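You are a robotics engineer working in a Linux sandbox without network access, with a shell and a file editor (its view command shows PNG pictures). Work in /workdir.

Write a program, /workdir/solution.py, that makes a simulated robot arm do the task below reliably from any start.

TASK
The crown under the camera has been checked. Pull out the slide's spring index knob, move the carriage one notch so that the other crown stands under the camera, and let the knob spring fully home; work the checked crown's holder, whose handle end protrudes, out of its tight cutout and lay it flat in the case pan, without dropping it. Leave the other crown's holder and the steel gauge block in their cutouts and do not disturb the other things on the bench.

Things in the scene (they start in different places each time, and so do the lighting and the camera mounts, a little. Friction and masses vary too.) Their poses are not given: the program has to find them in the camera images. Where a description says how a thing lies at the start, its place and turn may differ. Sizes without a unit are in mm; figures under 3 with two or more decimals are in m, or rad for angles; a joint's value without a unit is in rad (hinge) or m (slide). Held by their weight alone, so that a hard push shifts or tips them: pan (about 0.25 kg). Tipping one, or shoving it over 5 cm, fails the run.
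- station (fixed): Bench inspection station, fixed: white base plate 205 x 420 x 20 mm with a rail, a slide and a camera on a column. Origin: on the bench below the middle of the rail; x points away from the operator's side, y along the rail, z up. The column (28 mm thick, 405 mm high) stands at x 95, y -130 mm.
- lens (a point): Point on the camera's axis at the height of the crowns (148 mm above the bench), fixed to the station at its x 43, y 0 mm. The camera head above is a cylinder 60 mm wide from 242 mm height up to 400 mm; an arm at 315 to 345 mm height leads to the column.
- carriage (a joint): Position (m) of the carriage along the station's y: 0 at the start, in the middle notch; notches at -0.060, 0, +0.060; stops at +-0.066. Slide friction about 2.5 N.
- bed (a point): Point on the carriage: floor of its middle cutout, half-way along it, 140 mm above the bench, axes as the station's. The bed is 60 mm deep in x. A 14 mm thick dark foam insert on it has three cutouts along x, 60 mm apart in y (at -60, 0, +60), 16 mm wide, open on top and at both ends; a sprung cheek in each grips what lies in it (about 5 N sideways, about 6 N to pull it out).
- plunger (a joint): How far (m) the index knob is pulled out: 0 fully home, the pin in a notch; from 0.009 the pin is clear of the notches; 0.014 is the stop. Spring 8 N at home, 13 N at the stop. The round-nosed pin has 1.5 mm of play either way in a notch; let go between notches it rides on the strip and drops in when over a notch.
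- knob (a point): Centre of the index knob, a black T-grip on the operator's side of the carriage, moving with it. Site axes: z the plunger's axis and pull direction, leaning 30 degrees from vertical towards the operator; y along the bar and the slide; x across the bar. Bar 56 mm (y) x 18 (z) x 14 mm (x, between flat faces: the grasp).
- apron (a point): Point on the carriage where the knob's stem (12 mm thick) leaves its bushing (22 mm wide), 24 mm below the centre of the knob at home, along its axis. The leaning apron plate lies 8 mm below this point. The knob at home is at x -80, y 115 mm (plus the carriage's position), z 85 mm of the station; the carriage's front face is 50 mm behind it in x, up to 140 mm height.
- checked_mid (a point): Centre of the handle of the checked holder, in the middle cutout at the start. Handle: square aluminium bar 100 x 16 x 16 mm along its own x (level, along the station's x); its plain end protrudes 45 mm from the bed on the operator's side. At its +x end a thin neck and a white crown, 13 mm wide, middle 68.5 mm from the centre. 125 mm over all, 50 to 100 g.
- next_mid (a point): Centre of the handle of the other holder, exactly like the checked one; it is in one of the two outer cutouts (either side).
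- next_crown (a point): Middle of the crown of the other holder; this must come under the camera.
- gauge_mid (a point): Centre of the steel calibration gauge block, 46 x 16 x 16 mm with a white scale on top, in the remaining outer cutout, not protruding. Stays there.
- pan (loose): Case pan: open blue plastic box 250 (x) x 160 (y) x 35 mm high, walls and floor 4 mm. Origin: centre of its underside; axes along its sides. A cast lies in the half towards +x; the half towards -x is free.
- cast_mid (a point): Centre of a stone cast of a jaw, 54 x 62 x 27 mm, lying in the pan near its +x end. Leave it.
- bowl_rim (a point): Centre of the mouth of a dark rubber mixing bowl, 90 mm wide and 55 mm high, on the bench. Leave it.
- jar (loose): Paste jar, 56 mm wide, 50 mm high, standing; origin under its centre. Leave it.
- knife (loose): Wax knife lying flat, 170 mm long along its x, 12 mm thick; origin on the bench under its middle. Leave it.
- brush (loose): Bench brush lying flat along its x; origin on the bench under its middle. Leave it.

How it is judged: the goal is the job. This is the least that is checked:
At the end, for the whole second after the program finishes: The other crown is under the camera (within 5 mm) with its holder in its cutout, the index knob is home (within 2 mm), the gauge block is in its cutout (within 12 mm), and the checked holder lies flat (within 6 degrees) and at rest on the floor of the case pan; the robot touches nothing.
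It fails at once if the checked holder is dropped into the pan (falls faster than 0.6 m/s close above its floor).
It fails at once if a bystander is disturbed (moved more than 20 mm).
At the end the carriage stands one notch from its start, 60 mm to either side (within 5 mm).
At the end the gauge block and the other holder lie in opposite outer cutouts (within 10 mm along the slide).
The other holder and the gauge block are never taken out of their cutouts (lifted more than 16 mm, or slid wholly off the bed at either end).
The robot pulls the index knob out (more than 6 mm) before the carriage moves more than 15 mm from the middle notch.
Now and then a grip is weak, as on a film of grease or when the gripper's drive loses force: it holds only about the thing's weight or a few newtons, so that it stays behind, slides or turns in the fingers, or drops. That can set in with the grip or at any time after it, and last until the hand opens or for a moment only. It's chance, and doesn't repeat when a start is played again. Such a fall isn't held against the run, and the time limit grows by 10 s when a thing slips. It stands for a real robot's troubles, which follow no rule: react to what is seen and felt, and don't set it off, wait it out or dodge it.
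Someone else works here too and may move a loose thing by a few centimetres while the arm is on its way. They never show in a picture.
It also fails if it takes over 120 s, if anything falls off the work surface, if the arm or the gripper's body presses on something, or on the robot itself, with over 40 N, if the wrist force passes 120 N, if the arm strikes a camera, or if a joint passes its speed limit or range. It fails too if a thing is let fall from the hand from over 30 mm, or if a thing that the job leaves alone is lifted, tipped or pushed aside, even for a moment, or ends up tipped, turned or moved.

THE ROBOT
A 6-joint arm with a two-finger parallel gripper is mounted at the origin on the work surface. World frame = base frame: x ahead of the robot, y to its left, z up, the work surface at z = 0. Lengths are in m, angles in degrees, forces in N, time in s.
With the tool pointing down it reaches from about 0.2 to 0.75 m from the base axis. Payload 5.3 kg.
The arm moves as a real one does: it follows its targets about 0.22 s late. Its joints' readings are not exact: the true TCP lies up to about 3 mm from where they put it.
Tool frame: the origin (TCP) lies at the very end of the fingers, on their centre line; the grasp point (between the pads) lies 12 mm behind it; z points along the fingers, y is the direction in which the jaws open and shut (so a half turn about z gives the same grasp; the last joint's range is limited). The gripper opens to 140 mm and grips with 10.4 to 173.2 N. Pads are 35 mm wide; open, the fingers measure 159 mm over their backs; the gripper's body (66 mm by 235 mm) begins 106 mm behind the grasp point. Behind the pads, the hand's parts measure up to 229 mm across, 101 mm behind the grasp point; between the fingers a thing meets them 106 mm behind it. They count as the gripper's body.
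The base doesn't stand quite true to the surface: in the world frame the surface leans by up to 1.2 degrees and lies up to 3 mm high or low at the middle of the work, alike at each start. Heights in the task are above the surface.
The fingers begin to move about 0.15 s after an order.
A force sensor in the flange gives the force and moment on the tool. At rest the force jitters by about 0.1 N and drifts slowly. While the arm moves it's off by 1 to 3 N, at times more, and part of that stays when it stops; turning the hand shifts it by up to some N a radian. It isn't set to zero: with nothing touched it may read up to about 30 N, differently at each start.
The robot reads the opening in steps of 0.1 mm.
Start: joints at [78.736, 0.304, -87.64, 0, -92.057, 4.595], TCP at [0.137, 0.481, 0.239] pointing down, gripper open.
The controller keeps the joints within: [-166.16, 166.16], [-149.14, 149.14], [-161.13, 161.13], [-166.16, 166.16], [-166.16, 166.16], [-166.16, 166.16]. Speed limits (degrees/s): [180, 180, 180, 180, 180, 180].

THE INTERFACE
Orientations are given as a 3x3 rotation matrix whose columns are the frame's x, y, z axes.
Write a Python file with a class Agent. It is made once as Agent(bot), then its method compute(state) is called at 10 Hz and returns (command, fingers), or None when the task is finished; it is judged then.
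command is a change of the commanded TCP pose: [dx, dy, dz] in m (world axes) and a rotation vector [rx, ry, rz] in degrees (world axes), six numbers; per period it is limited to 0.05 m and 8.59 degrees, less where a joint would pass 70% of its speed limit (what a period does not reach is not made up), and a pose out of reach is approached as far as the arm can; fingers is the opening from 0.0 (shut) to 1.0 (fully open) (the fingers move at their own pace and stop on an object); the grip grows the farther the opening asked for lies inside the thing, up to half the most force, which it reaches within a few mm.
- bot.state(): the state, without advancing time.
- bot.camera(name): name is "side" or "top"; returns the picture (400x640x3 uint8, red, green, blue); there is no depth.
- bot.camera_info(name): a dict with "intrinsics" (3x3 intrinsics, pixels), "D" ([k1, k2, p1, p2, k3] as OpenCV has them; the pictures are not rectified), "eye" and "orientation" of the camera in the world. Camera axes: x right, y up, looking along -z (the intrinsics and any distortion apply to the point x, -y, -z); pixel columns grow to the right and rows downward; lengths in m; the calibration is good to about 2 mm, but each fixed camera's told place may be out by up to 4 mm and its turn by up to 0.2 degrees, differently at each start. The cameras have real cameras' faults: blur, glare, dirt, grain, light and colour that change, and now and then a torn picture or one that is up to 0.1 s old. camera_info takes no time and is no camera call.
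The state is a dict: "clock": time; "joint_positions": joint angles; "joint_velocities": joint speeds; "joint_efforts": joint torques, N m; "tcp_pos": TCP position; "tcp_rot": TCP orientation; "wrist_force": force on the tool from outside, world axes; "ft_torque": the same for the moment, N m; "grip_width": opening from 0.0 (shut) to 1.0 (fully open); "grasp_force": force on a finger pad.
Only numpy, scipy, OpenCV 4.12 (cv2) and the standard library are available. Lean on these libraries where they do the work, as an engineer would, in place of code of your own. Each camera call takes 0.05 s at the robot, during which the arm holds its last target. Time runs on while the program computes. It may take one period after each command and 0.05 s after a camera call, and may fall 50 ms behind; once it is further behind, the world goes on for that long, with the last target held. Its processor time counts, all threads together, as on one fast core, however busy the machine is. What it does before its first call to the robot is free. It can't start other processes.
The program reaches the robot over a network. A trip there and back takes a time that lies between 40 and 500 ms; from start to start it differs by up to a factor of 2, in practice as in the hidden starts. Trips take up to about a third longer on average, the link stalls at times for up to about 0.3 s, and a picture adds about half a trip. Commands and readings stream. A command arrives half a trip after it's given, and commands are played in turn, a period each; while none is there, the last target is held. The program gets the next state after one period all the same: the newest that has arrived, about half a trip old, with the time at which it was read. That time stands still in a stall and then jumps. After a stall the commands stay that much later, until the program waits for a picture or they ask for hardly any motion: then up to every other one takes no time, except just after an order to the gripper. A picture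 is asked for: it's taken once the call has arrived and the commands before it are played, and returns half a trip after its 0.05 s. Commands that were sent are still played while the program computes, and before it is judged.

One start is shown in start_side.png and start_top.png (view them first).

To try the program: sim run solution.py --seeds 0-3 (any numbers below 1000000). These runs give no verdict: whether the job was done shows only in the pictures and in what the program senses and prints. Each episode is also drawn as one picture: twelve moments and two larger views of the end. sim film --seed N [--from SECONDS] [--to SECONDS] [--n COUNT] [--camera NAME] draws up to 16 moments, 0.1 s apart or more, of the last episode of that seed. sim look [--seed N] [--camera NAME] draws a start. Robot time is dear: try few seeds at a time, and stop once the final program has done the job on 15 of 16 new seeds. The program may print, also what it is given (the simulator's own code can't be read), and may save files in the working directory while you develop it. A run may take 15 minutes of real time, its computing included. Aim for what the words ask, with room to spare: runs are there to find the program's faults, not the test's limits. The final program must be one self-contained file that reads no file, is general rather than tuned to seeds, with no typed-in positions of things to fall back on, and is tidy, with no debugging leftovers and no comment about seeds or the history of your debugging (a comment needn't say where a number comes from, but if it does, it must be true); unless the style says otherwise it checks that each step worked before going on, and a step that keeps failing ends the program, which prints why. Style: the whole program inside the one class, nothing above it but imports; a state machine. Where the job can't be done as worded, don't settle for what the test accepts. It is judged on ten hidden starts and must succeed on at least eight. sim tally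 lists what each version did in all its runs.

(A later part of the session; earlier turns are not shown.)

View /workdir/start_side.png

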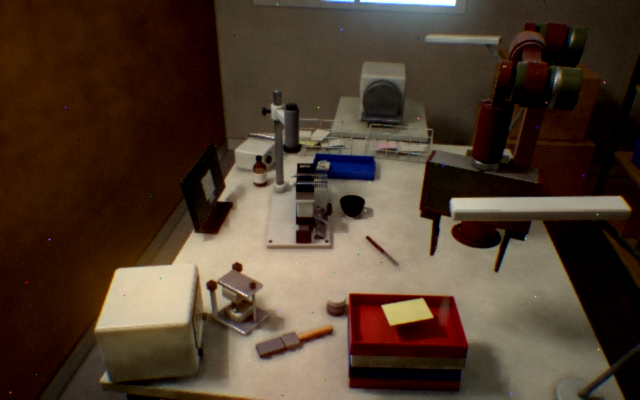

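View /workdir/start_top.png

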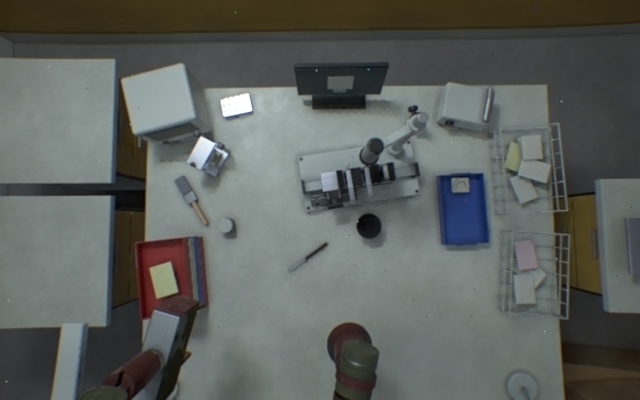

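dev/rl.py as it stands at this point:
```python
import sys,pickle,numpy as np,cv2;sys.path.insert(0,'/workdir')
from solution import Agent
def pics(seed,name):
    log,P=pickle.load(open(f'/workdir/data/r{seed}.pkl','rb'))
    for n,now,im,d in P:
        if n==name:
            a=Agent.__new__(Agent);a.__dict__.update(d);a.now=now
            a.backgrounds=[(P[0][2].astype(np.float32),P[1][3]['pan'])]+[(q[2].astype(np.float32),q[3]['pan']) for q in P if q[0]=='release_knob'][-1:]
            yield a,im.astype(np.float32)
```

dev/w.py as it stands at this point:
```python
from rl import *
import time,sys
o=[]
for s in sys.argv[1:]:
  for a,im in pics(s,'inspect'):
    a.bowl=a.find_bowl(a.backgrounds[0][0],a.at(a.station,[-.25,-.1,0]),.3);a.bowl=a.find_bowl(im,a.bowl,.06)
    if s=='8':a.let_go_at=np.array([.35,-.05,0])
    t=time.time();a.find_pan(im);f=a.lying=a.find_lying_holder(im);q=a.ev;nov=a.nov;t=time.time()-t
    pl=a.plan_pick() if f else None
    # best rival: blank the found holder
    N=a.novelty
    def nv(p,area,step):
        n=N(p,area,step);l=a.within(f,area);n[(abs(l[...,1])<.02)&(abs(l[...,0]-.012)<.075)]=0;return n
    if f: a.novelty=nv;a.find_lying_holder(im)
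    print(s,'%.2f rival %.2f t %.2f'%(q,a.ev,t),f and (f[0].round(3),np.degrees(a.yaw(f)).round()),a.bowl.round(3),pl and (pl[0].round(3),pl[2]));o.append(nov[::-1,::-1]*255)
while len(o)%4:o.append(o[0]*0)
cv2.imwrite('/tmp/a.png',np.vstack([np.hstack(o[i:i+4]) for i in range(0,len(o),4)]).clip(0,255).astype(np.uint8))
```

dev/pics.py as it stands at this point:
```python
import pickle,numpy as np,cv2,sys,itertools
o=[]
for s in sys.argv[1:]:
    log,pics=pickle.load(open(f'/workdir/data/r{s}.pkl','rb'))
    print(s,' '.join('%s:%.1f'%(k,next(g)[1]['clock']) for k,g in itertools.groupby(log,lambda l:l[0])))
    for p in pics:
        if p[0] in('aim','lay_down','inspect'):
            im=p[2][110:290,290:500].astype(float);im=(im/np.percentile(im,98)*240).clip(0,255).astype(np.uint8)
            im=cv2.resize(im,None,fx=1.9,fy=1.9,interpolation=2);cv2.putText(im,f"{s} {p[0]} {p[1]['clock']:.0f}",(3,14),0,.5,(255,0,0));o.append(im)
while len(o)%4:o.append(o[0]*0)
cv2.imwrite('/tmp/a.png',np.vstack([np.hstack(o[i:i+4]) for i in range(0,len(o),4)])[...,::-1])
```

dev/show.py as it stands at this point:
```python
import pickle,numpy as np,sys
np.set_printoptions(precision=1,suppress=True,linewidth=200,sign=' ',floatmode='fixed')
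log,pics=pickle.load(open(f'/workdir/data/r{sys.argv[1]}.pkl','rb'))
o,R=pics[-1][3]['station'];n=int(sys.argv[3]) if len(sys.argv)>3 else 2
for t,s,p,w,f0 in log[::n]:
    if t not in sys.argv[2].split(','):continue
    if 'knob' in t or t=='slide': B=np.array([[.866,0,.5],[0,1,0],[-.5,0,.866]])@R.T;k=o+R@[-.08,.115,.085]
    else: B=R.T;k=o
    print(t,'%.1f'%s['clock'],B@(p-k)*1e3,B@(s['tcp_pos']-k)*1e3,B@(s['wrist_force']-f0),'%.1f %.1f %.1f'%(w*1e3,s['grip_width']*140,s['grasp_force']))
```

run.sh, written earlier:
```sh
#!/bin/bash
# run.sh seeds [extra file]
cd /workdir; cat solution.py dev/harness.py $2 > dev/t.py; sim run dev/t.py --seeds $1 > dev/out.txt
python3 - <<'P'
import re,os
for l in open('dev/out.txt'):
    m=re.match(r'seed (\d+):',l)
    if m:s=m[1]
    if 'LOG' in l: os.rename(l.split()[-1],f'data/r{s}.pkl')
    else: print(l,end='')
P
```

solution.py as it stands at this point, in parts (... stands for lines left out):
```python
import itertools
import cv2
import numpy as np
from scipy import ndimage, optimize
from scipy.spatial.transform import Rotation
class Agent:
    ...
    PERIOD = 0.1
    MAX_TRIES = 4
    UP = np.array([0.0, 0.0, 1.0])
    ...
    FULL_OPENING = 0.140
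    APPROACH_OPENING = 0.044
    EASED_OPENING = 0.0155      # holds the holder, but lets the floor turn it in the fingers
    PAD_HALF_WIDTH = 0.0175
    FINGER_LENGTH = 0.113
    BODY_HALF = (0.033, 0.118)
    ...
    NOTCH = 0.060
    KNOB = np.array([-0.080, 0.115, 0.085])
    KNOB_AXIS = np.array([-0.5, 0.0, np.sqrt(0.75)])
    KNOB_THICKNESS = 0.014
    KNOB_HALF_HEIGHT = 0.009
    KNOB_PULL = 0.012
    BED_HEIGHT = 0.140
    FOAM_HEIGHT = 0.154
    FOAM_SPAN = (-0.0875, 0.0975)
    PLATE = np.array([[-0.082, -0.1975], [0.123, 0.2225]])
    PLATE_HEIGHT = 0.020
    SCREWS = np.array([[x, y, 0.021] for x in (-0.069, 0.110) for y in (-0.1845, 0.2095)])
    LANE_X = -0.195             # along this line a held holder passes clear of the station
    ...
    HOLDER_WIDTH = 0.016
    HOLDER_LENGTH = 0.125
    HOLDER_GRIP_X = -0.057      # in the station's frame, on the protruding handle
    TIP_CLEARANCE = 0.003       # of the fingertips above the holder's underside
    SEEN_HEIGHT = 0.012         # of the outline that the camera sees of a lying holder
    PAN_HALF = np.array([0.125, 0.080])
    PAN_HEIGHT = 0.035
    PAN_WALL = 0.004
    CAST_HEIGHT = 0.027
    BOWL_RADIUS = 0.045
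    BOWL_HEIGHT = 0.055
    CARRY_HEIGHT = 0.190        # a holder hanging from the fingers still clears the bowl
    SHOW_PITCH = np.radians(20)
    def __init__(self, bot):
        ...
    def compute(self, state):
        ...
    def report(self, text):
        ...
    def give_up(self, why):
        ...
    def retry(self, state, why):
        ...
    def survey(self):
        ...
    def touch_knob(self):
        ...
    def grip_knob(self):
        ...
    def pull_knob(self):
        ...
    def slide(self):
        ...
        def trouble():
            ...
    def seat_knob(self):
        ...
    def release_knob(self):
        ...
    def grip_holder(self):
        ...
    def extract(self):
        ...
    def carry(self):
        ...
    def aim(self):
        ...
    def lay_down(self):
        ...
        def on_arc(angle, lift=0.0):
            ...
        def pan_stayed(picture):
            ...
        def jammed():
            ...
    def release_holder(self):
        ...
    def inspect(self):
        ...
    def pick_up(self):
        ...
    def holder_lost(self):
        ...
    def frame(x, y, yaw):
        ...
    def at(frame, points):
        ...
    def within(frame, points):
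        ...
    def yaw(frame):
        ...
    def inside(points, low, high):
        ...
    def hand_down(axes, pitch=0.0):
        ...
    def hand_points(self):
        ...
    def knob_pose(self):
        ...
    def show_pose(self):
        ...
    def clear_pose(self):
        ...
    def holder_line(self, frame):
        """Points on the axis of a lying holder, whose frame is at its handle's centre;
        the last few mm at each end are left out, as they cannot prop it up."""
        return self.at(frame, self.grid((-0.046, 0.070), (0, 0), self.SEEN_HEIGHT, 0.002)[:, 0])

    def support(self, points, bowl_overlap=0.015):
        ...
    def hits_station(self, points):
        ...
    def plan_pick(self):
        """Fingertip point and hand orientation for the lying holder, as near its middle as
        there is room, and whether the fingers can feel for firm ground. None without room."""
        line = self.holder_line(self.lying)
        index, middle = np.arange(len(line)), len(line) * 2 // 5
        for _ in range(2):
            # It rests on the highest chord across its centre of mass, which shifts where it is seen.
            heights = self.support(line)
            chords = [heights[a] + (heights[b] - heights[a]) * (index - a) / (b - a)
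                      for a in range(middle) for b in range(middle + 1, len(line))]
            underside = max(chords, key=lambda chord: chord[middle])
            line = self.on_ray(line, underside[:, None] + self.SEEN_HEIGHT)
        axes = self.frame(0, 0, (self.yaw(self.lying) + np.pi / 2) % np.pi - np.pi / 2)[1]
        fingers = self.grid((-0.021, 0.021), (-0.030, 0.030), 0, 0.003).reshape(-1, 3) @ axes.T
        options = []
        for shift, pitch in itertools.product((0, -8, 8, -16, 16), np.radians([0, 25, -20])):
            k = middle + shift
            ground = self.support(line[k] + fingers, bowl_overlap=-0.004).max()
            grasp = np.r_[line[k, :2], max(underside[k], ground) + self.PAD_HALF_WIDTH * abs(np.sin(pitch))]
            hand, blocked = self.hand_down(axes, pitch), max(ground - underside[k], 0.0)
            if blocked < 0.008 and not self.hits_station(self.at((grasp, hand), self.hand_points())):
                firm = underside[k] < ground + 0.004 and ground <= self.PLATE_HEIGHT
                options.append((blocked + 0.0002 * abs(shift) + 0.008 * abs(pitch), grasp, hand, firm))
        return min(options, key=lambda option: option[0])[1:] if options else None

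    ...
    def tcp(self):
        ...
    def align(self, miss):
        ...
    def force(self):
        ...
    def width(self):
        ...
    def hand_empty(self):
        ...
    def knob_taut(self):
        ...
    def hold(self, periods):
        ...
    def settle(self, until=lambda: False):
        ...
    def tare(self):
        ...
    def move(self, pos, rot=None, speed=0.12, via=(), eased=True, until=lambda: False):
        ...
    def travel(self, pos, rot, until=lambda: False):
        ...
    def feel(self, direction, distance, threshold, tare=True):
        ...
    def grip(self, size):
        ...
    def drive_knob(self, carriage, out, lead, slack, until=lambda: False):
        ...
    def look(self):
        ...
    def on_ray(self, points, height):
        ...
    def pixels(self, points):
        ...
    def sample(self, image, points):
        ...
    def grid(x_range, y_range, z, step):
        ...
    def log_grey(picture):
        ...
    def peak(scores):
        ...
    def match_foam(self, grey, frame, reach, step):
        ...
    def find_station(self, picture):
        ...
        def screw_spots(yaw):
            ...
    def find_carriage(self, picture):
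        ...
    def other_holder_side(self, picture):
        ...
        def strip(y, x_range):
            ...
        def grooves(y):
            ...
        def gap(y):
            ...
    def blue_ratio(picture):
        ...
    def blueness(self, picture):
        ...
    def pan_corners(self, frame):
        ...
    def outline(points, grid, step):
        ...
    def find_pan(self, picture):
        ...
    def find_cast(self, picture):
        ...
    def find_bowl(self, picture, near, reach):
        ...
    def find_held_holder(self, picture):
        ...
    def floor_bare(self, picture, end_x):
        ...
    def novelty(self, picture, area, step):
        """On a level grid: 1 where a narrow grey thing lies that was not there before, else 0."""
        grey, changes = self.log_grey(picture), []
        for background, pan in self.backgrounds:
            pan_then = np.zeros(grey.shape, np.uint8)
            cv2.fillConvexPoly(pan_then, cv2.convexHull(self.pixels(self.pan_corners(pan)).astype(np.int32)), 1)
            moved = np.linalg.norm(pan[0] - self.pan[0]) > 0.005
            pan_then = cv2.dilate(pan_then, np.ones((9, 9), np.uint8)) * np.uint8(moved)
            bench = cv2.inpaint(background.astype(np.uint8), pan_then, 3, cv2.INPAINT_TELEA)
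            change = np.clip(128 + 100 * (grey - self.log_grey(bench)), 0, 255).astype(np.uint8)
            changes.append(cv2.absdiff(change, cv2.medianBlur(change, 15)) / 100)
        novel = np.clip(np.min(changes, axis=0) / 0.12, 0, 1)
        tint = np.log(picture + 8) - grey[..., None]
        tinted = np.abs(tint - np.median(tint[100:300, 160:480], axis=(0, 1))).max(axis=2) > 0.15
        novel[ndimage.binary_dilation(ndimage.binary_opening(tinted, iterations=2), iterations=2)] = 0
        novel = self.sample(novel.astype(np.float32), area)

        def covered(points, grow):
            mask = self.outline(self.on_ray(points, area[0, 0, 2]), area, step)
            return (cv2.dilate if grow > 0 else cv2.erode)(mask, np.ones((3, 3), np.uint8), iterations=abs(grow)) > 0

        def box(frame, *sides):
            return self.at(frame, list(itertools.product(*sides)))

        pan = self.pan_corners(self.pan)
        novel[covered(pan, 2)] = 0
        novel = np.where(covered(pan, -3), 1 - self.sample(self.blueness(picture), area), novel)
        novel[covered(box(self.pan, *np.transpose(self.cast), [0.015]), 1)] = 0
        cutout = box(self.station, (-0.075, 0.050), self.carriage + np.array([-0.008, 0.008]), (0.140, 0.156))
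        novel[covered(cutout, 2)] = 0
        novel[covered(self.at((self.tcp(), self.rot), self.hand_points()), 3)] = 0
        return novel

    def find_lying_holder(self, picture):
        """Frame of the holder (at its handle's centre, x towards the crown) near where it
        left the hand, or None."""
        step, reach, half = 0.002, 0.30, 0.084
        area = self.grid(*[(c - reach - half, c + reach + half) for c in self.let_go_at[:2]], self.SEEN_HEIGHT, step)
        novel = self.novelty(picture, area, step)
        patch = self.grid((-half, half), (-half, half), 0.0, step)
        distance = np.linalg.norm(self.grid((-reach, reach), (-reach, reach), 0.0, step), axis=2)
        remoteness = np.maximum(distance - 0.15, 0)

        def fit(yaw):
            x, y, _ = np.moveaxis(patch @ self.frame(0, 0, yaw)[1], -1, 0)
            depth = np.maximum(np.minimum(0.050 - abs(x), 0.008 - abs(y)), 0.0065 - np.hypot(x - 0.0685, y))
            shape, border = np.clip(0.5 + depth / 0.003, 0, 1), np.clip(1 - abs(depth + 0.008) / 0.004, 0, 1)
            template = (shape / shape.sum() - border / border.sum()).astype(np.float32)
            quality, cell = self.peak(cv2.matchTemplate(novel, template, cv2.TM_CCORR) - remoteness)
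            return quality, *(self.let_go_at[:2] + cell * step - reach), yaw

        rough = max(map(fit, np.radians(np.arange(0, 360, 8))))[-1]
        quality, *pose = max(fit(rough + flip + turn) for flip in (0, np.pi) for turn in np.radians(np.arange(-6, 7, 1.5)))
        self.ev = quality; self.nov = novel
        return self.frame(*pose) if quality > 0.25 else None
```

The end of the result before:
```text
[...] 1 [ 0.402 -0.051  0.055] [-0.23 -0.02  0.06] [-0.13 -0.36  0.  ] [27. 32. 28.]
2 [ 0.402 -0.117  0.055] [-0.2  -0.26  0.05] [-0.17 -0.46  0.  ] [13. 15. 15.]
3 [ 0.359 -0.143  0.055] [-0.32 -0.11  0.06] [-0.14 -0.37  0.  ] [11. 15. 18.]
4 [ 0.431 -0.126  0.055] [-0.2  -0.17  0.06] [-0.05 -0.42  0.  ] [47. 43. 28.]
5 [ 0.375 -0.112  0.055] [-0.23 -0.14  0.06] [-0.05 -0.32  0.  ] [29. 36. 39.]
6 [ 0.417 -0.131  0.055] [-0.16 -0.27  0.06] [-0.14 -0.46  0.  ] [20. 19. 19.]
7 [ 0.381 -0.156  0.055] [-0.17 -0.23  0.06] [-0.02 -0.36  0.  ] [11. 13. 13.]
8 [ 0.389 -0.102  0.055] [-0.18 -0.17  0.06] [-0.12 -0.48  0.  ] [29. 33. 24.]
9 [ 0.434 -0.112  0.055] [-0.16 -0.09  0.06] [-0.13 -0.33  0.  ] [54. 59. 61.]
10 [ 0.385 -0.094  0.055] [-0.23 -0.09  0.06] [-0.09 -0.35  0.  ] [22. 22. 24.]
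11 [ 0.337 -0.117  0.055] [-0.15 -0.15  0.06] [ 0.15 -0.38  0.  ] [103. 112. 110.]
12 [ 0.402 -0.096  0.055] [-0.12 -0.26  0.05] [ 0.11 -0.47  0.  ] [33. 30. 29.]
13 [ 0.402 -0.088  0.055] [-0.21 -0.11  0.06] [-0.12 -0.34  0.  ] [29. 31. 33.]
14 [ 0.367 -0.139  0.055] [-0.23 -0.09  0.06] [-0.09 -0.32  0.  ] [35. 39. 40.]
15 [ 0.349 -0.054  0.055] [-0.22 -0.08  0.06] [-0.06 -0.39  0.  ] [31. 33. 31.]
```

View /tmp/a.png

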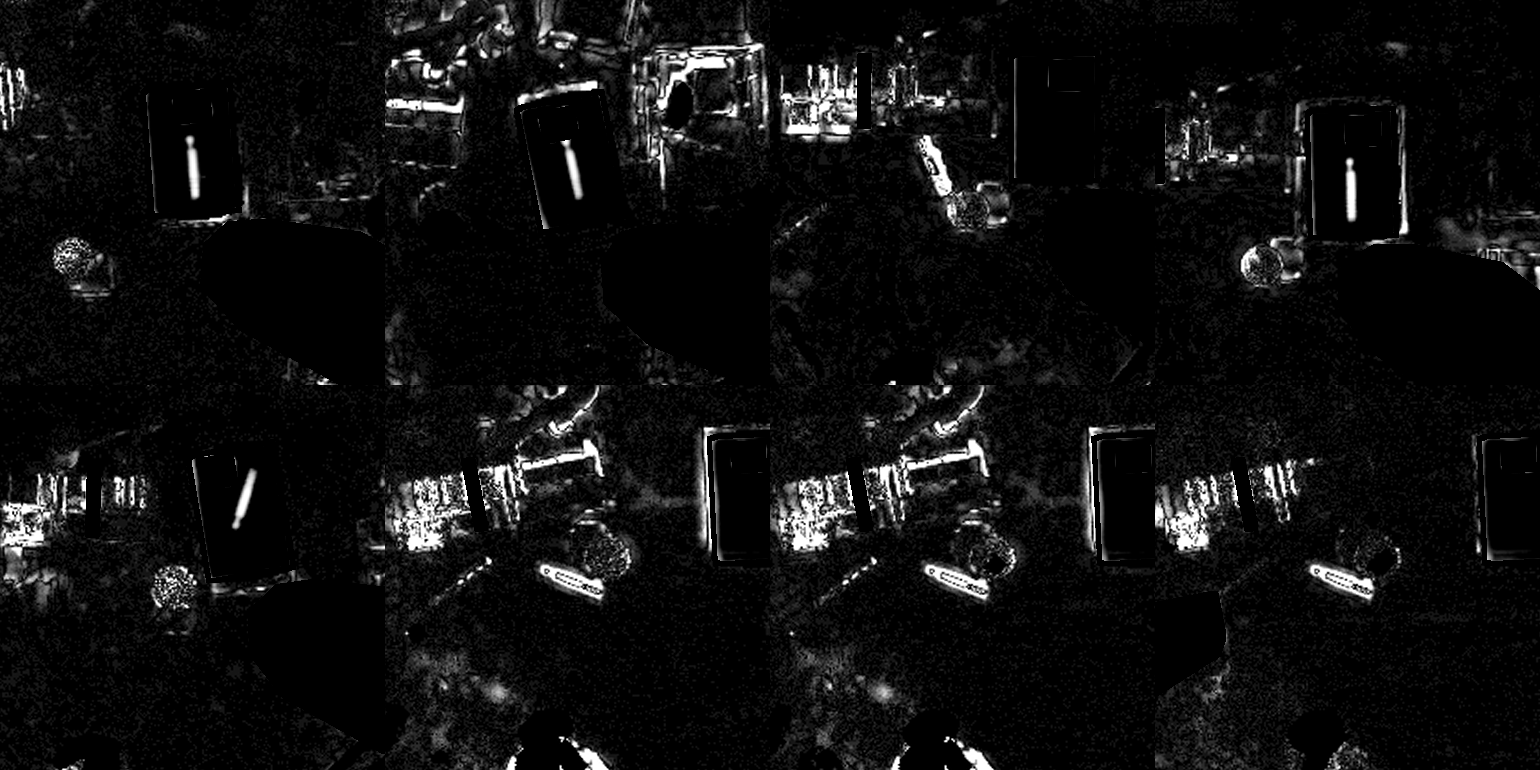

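```bash
cd /workdir/dev; cat > x.py <<'E'
import rl,numpy as np,types,sys,itertools
src=open('../solution.py').read()
src=src.replace("        novel[covered(cutout, 2)] = 0\n","        novel[covered(cutout, 2)] = 0\n        novel[covered(box(self.station, (-0.040, 0.130), (-0.200, 0.225), (0.020, 0.156)), 1)] = 0\n")
for med,sc,close,bo in[(15,.12,0,.008),(15,.2,3,.012),(15,.3,3,.012),(7,.12,3,.012),(5,.08,3,.012),(5,.12,3,.012),(5,.06,0,.012),(3,.04,3,.012),(7,.2,3,.012)]:
    s=src.replace('medianBlur(change, 15)',f'medianBlur(change, {med})').replace('/ 0.12, 0, 1)',f'/ {sc}, 0, 1)'+(f'; novel=ndimage.grey_closing(novel,{close})' if close else '')).replace('depth + 0.008',f'depth + {bo}')
    m={};exec(s,m);rl.Agent=m['Agent'];out=[]
    for sd in '3 4 5 7 8'.split():
      for a,im in rl.pics(sd,'inspect'):
        a.bowl=np.zeros(3)
        if sd=='8':a.let_go_at=np.array([.35,-.05,0])
        a.find_pan(im);f=a.find_lying_holder(im);q=a.ev;N=a.novelty
        def nv(p,area,step):
            n=N(p,area,step);l=a.within(f,area);n[(abs(l[...,1])<.02)&(abs(l[...,0]-.012)<.075)]=0;return n
        if f:a.novelty=nv;a.find_lying_holder(im)
        out.append('%.2f/%.2f'%(q,a.ev)+('(%d,%d,%d)'%(*(f[0][:2]*1e3),np.degrees(a.yaw(f))) if f and(sd=='8' or len(out)==2) else ''))
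    print(med,sc,close,bo,*out)
E
python3 x.py
```

```text
15 0.12 0 0.008 0.82/0.34 0.77/0.49 0.51/0.31(455,-63,22) 0.89/0.53 0.75/0.29 0.50/0.38(355,-23,-105) 0.50/0.38(355,-22,-105) 0.51/0.37(355,-22,-104)
15 0.2 3 0.012 0.82/0.26 0.77/0.37 0.66/0.36(471,-51,-158) 0.89/0.43 0.75/0.26 0.61/0.30(344,-47,70) 0.62/0.29(343,-47,69) 0.62/0.24(344,-48,70)
15 0.3 3 0.012 0.82/0.17 0.77/0.23 0.59/0.33(453,-61,22) 0.89/0.29 0.75/0.17 0.48/0.28(345,-45,72) 0.49/0.29(345,-45,70) 0.50/0.22(346,-46,72)
7 0.12 3 0.012 0.82/0.21 0.77/0.41 0.68/0.21(471,-49,-154) 0.89/0.59 0.75/0.33 0.89/0.29(340,-48,69) 0.89/0.30(340,-48,69) 0.90/0.21(340,-47,69)
5 0.08 3 0.012 0.82/0.30 0.77/0.45 0.71/0.24(471,-48,-153) 0.89/0.52 0.75/0.41 0.84/0.30(340,-48,69) 0.83/0.29(339,-49,69) 0.86/0.27(340,-47,69)
5 0.12 3 0.012 0.82/0.20 0.77/0.42 0.62/0.16(471,-49,-154) 0.89/0.35 0.75/0.32 0.71/0.20(342,-48,69) 0.70/0.20(342,-48,69) 0.71/0.18(341,-48,69)
5 0.06 0 0.012 0.82/0.19 0.77/0.31 0.48/0.21(472,-49,-154) 0.89/0.42 0.75/0.28 0.69/0.27(349,-28,-112) 0.69/0.29(349,-28,-112) 0.70/0.15(350,-27,-112)
3 0.04 3 0.012 0.82/0.31 0.77/0.47 0.75/0.31(473,-43,-158) 0.89/0.52 0.75/0.48 0.78/0.37(338,-52,66) 0.72/0.36(339,-50,67) 0.72/0.30(338,-50,69)
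7 0.2 3 0.012 0.82/0.10 0.77/0.28 0.55/0.13(473,-50,-154) 0.89/0.36 0.75/0.20 0.70/0.23(342,-48,69) 0.70/0.24(342,-48,69) 0.71/0.11(342,-47,69)
```

```bash
cd /workdir; python3 - <<'E'
s=open('solution.py').read()
def R(a,b):
    global s
    assert s.count(a)==1,(s.count(a),a)
    s=s.replace(a,b)
R("        novel[covered(cutout, 2)] = 0\n","        novel[covered(cutout, 2)] = 0\n        novel[covered(box(self.station, (-0.040, 0.130), self.PLATE[:, 1], (0.020, 0.156)), 1)] = 0\n")
R("medianBlur(change, 15)","medianBlur(change, 7)")
R("novel = np.clip(np.min(changes, axis=0) / 0.12, 0, 1)","novel = ndimage.grey_closing(np.clip(np.min(changes, axis=0) / 0.18, 0, 1), 3)")
a=s.index("            depth = np.maximum(np.minimum(0.050");b=s.index("            template = (shape / shape.sum() - border")
s=s[:a]+'''            depth = np.minimum(self.HOLDER_LENGTH / 2 - abs(x), self.HOLDER_WIDTH / 2 - abs(y))
            shape, border = np.clip(depth + 0.002, 0, 0.008), np.clip(0.005 - abs(depth + 0.011), 0, None)
'''+s[b:]
a=s.index("        rough = max(map(fit");b=s.index("        self.ev = quality")
s=s[:a]+'''        rough = max(map(fit, np.radians(np.arange(-90, 90, 6))))[-1]
        quality, *pose = max(map(fit, rough + np.radians(np.arange(-5, 5.1, 1))))
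'''+s[b:]
R("quality > 0.25","quality > 0.38")
R('''"""Frame of the holder (at its handle's centre, x towards the crown) near where it
        left the hand, or None."""''','''"""Frame of the holder (at its middle, x along it) near where it left the hand, or None."""''')
R('''        """Points on the axis of a lying holder, whose frame is at its handle's centre;
        the last few mm at each end are left out, as they cannot prop it up."""''','''        """Points along a lying holder, short of its ends, which may touch a wall."""''')
R("(-0.046, 0.070)","(-0.056, 0.056)")
R("len(line) * 2 // 5","len(line) // 2")
R("across its centre of mass","across its middle")
R("(0, -8, 8, -16, 16)","(0, -7, 7, -14, 14)")
R("axes = self.frame(0, 0, (self.yaw(self.lying) + np.pi / 2) % np.pi - np.pi / 2)[1]","axes = self.lying[1]")
open('solution.py','w').write(s)
E
cd dev; sed -i 's/l\[...,0\]-.012/l[...,0]/' w.py; python3 w.py 3 4 5 7 8
cat > p1.py <<'E'
    def plan(s):
        k=int(abs(s.station[0][0])*100) if s.station else 0
        return {57:[('carry',10,3,.02)],55:[('carry',8,10,.0158)],56:[('carry',8,10,.0158)],53:[('carry',8,10,.01588)]}.get(k,[])
E
cd ..; dev/run.sh 6-8 "dev/inj.py dev/p1.py"; python3 dev/pics.py 6 7 8;for s in 7 8; do python3 dev/show.py $s carry 3 | head -9;done;python3 dev/show.py 7 lay_down 10
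```

View /tmp/a.png

```text
3 0.80 rival 0.11 t 0.21 (array([ 0.535, -0.39 ,  0.   ]), np.float64(5.0)) [ 0.359 -0.143  0.055] (array([ 0.535, -0.389,  0.004]), np.True_)
4 0.76 rival 0.29 t 0.19 (array([ 0.549, -0.392,  0.   ]), np.float64(13.0)) [ 0.431 -0.126  0.055] (array([ 0.549, -0.39 ,  0.004]), np.True_)
5 0.55 rival 0.16 t 0.18 (array([ 0.464, -0.056,  0.   ]), np.float64(27.0)) [ 0.375 -0.112  0.055] (array([ 0.464, -0.056,  0.   ]), np.True_)
5 0.86 rival 0.42 t 0.19 (array([ 0.524, -0.297,  0.   ]), np.float64(2.0)) [ 0.375 -0.112  0.055] (array([ 0.524, -0.296,  0.004]), np.True_)
7 0.75 rival 0.20 t 0.18 (array([ 0.56 , -0.307,  0.   ]), np.float64(-18.0)) [ 0.381 -0.156  0.055] (array([ 0.559, -0.305,  0.004]), np.True_)
8 0.73 rival 0.22 t 0.18 (array([ 0.346, -0.037,  0.   ]), np.float64(69.0)) [ 0.392 -0.102  0.055] (array([ 0.351, -0.024,  0.   ]), np.True_)
8 0.73 rival 0.23 t 0.18 (array([ 0.344, -0.039,  0.   ]), np.float64(69.0)) [ 0.392 -0.102  0.055] (array([ 0.349, -0.026,  0.   ]), np.True_)
8 0.74 rival 0.12 t 0.19 (array([ 0.346, -0.037,  0.   ]), np.float64(69.0)) [ 0.392 -0.102  0.055] (array([ 0.351, -0.024,  0.   ]), np.True_)
seed 6: ran (102.02 s, 1.29 s of it while the program computed)
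  peaks (forces smoothed over 0.04 s; joint_speed as a share of its limit): {'wrist_N': 28.58, 'joint_speed': 0.58}
  printed:
      1.3 s: station at [0.573 0.144], pan at [ 0.444 -0.319], carriage to go to -0.060
     31.2 s: knob home, carriage at -0.0593
    INJECT carry 10 3 0.02
     45.6 s: holder fell; going to inspect
     48.9 s: holder is not on the floor of the pan; going to pick_up
     60.8 s: missed the fallen holder; going to inspect
     66.1 s: holder is not on the floor of the pan; going to pick_up
     78.0 s: missed the fallen holder; going to inspect
     83.3 s: holder is not on the floor of the pan; going to pick_up
     95.1 s: missed the fallen holder; going to inspect
    100.3 s: giving up: holder is not on the floor of the pan
seed 7: ran (67.8 s, 0.65 s of it while the program computed)
  peaks (forces smoothed over 0.04 s; joint_speed as a share of its limit): {'wrist_N': 35.1, 'joint_speed': 0.33}
  printed:
      1.5 s: station at [0.559 0.066], pan at [ 0.534 -0.296], carriage to go to -0.060
     31.2 s: knob home, carriage at -0.0589
    INJECT carry 8 10 0.0158
     47.6 s: holder droops 0 deg, 112 mm ahead of the grip
     66.1 s: holder lies on the floor of the pan
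seed 8: ran (65.97 s, 0.66 s of it while the program computed)
  peaks (forces smoothed over 0.04 s; joint_speed as a share of its limit): {'wrist_N': 41.34, 'joint_speed': 0.27}
  printed:
      1.5 s: station at [0.534 0.096], pan at [ 0.508 -0.404], carriage to go to +0.060
     29.6 s: knob home, carriage at +0.0596
    INJECT carry 8 10 0.01588
     46.7 s: holder droops 8 deg, 108 mm ahead of the grip
     64.3 s: holder lies on the floor of the pan
seed 6 drawn, picture: /workdir/pics/film_28_6.png
seed 7 drawn, picture: /workdir/pics/film_28_7.png
seed 8 drawn, picture: /workdir/pics/film_28_8.png
3 run
6 survey:0.0 touch_knob:0.0 grip_knob:9.6 pull_knob:16.4 slide:19.0 seat_knob:24.9 release_knob:28.5 grip_holder:31.2 extract:40.4 carry:43.6 inspect:45.6 pick_up:47.5 inspect:60.8 pick_up:64.8 inspect:78.0 pick_up:82.0 inspect:95.1
7 survey:0.0 touch_knob:0.0 grip_knob:9.6 pull_knob:16.9 slide:18.6 seat_knob:24.5 release_knob:28.3 grip_holder:31.2 extract:39.6 carry:42.9 aim:46.0 lay_down:46.1 release_holder:59.3 inspect:62.0
8 survey:0.0 touch_knob:0.0 grip_knob:9.8 pull_knob:16.4 slide:18.0 seat_knob:22.9 release_knob:26.9 grip_holder:29.6 extract:37.9 carry:41.2 aim:45.1 lay_down:45.2 release_holder:57.5 inspect:60.2
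carry 43.1 [-195.0  -83.9  190.0] [-160.4  -58.3  174.1] [ 0.3 -0.3 -0.1] 8.0 15.5 86.6
carry 43.4 [-195.0 -145.6  190.0] [-180.4  -58.4  185.7] [-0.3  0.3 -0.7] 8.0 15.5 86.6
carry 43.7 [-190.9 -222.4  190.0] [-192.3  -62.5  191.7] [ 0.3  1.7 -0.9] 15.8 15.5 86.6
carry 44.0 [-142.8 -280.1  190.0] [-195.7  -96.5  191.8] [-0.1  1.8 -0.4] 15.8 15.5 86.6
carry 44.3 [-109.8 -319.7  190.0] [-194.9 -162.6  191.6] [ 0.0 -0.7 -0.8] 15.8 15.8 29.5
carry 44.6 [-102.3 -328.7  190.0] [-177.1 -231.2  189.6] [-0.5  0.6  0.5] 8.0 16.0 6.8
carry 44.9 [-102.3 -328.7  190.0] [-133.9 -286.8  190.2] [-1.1  0.0 -0.6] 8.0 16.0 6.8
carry 45.2 [-102.3 -328.7  190.0] [-109.2 -316.7  190.7] [ 0.4 -0.3 -0.6] 8.0 16.0 6.8
carry 45.5 [-102.3 -328.7  190.0] [-101.0 -326.7  191.9] [-0.6  0.4 -0.7] 8.0 15.5 86.6
carry 41.4 [-195.0   43.5  190.0] [-168.5   60.6  181.1] [-0.5  0.7 -1.0] 8.0 15.5 86.6
carry 41.7 [-195.0    0.3  190.0] [-186.3   60.4  191.3] [-0.2  0.4 -0.7] 8.0 15.5 86.6
carry 42.0 [-195.0  -62.2  190.0] [-190.5   50.1  192.7] [ 0.7  1.7 -1.6] 15.9 15.5 86.6
carry 42.3 [-195.0 -136.3  190.0] [-191.3   21.9  192.9] [ 0.2  1.5 -1.1] 15.9 15.5 86.6
carry 42.6 [-195.0 -214.3  190.0] [-190.4  -30.2  192.9] [ 0.6  1.0 -1.6] 15.9 16.0 3.6
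carry 42.9 [-192.5 -288.4  190.0] [-190.8  -99.2  193.3] [ 0.3  0.8 -1.9] 8.0 16.0 3.5
carry 43.2 [-190.3 -350.9  190.0] [-194.4 -177.1  191.2] [-0.5  1.9 -2.1] 8.0 16.0 3.5
carry 43.5 [-188.7 -394.0  190.0] [-193.6 -249.6  191.4] [-0.3  0.5 -3.2] 8.0 15.7 42.6
carry 43.8 [-188.1 -410.1  190.0] [-191.8 -313.9  191.5] [-0.3  1.5 -2.0] 8.0 15.5 86.6
lay_down 48.4 [ -96.6 -359.2  107.0] [ -98.4 -329.2  188.4] [-1.0  0.6  0.7] 8.0 15.5 86.6
lay_down 49.3 [ -93.2 -377.7   57.0] [ -90.0 -374.7   68.5] [ 1.2 -0.4 -1.2] 8.0 15.5 86.6
lay_down 51.9 [ -93.2 -377.7   57.0] [ -90.6 -377.2   59.1] [ 0.5 -0.0 -0.1] 8.0 15.5 86.6
lay_down 53.0 [ -92.6 -380.4   22.8] [ -88.7 -378.2   53.6] [ 0.3 -0.1 -0.0] 8.0 15.5 86.6
lay_down 54.0 [ -92.6 -380.5   22.0] [ -89.9 -380.0   24.3] [-0.4  0.4 -0.1] 8.0 15.5 86.6
lay_down 55.0 [ -92.6 -380.5   19.0] [ -90.0 -380.1   23.2] [-0.5  0.2 -0.8] 15.5 15.8 16.6
lay_down 55.9 [ -92.6 -380.5   16.0] [ -90.0 -380.1   20.5] [ 0.1  0.1 -0.5] 15.5 15.8 16.6
lay_down 57.0 [ -92.6 -380.5   13.1] [ -90.0 -380.1   17.3] [-0.3  0.6 -0.4] 15.5 15.8 16.6
lay_down 58.0 [ -92.6 -380.5   10.1] [ -90.0 -380.1   14.2] [-0.2  0.3 -0.6] 15.5 15.8 16.6
lay_down 59.0 [ -92.6 -380.5    7.1] [ -90.0 -380.1   11.6] [-0.5  1.0  3.5] 15.5 15.8 16.6
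```

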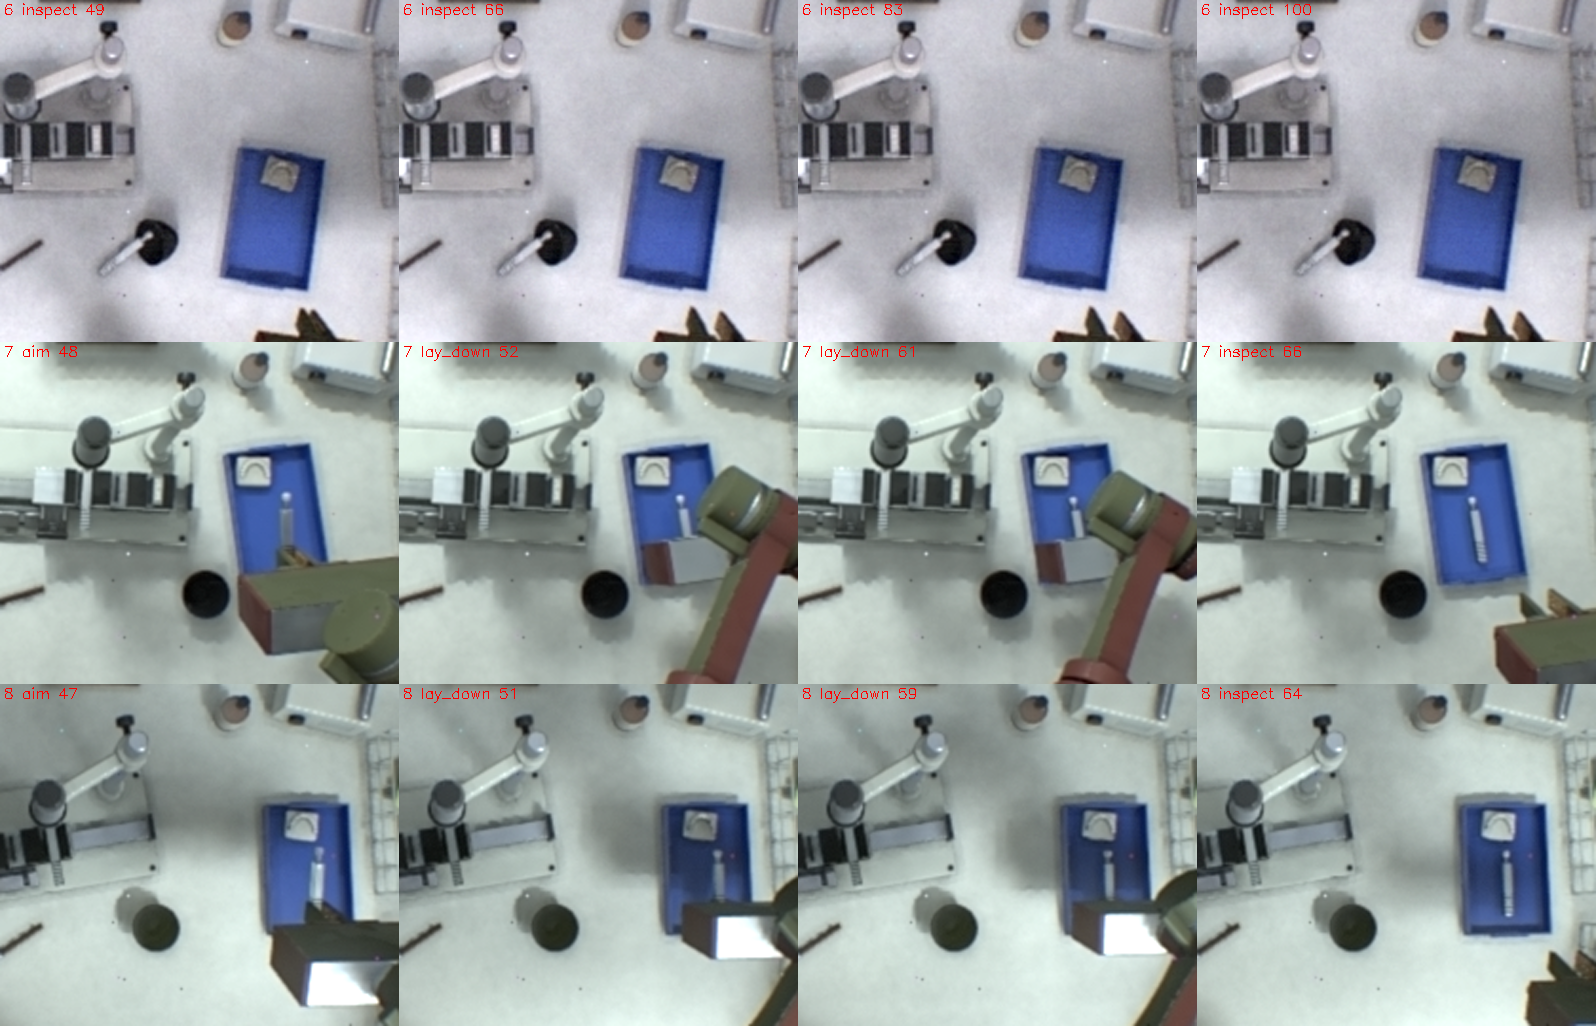

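```bash
cd /workdir; cat > dev/p1.py <<'E'
    def plan(s):
        k=int(abs(s.station[0][0])*100) if s.station else 0
        return {56:[('carry',16,10,.01593)],62:[('carry',16,8,.01594)],61:[('carry',16,8,.01594)]}.get(k,[('carry',16,8,.01591)])
E
dev/run.sh 9-11 "dev/inj.py dev/p1.py"; python3 dev/pics.py 9 10 11
```

View /tmp/a.png

```text
seed 9: ran (55.91 s, 0.64 s of it while the program computed)
  peaks (forces smoothed over 0.04 s; joint_speed as a share of its limit): {'wrist_N': 46.01, 'joint_speed': 0.36}
  printed:
      1.6 s: station at [0.57  0.009], pan at [ 0.509 -0.341], carriage to go to -0.060
     30.9 s: knob home, carriage at -0.0610
    INJECT carry 16 8 0.01591
     48.5 s: holder not seen in the hand; going to aim
     50.5 s: holder not seen in the hand; going to aim
     52.4 s: holder not seen in the hand; going to aim
     54.3 s: giving up: holder not seen in the hand
seed 10: ran (82.72 s, 0.97 s of it while the program computed)
  peaks (forces smoothed over 0.04 s; joint_speed as a share of its limit): {'wrist_N': 27.92, 'joint_speed': 0.31}
  printed:
      1.1 s: station at [ 0.62  -0.015], pan at [ 0.51  -0.363], carriage to go to +0.060
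     29.1 s: knob home, carriage at +0.0597
    INJECT carry 16 8 0.01594
     44.3 s: holder fell; going to inspect
     47.2 s: holder is not on the floor of the pan; going to pick_up
     63.7 s: holder droops 0 deg, 64 mm ahead of the grip
     81.0 s: holder lies on the floor of the pan
seed 11: ran (69.44 s, 0.64 s of it while the program computed)
  peaks (forces smoothed over 0.04 s; joint_speed as a share of its limit): {'wrist_N': 43.18, 'joint_speed': 0.34}
  printed:
      1.4 s: station at [0.5   0.018], pan at [ 0.612 -0.374], carriage to go to +0.060
     30.5 s: knob home, carriage at +0.0608
    INJECT carry 16 8 0.01591
     48.4 s: holder droops 0 deg, 108 mm ahead of the grip
     67.8 s: holder lies on the floor of the pan
seed 9 drawn, picture: /workdir/pics/film_31_9.png
seed 10 drawn, picture: /workdir/pics/film_31_10.png
seed 11 drawn, picture: /workdir/pics/film_31_11.png
3 run
9 survey:0.0 touch_knob:0.0 grip_knob:8.9 pull_knob:15.0 slide:17.7 seat_knob:23.7 release_knob:27.8 grip_holder:30.9 extract:40.9 carry:44.2 aim:46.6
10 survey:0.0 touch_knob:0.0 grip_knob:9.7 pull_knob:16.7 slide:18.3 seat_knob:23.1 release_knob:26.7 grip_holder:29.1 extract:38.1 carry:41.4 inspect:44.3 pick_up:46.1 carry:59.1 aim:62.5 lay_down:62.6 release_holder:74.7 inspect:77.1
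11 survey:0.0 touch_knob:0.0 grip_knob:10.2 pull_knob:16.4 slide:18.1 seat_knob:22.0 release_knob:27.6 grip_holder:30.5 extract:39.0 carry:42.4 aim:46.7 lay_down:46.8 release_holder:60.8 inspect:63.6
```

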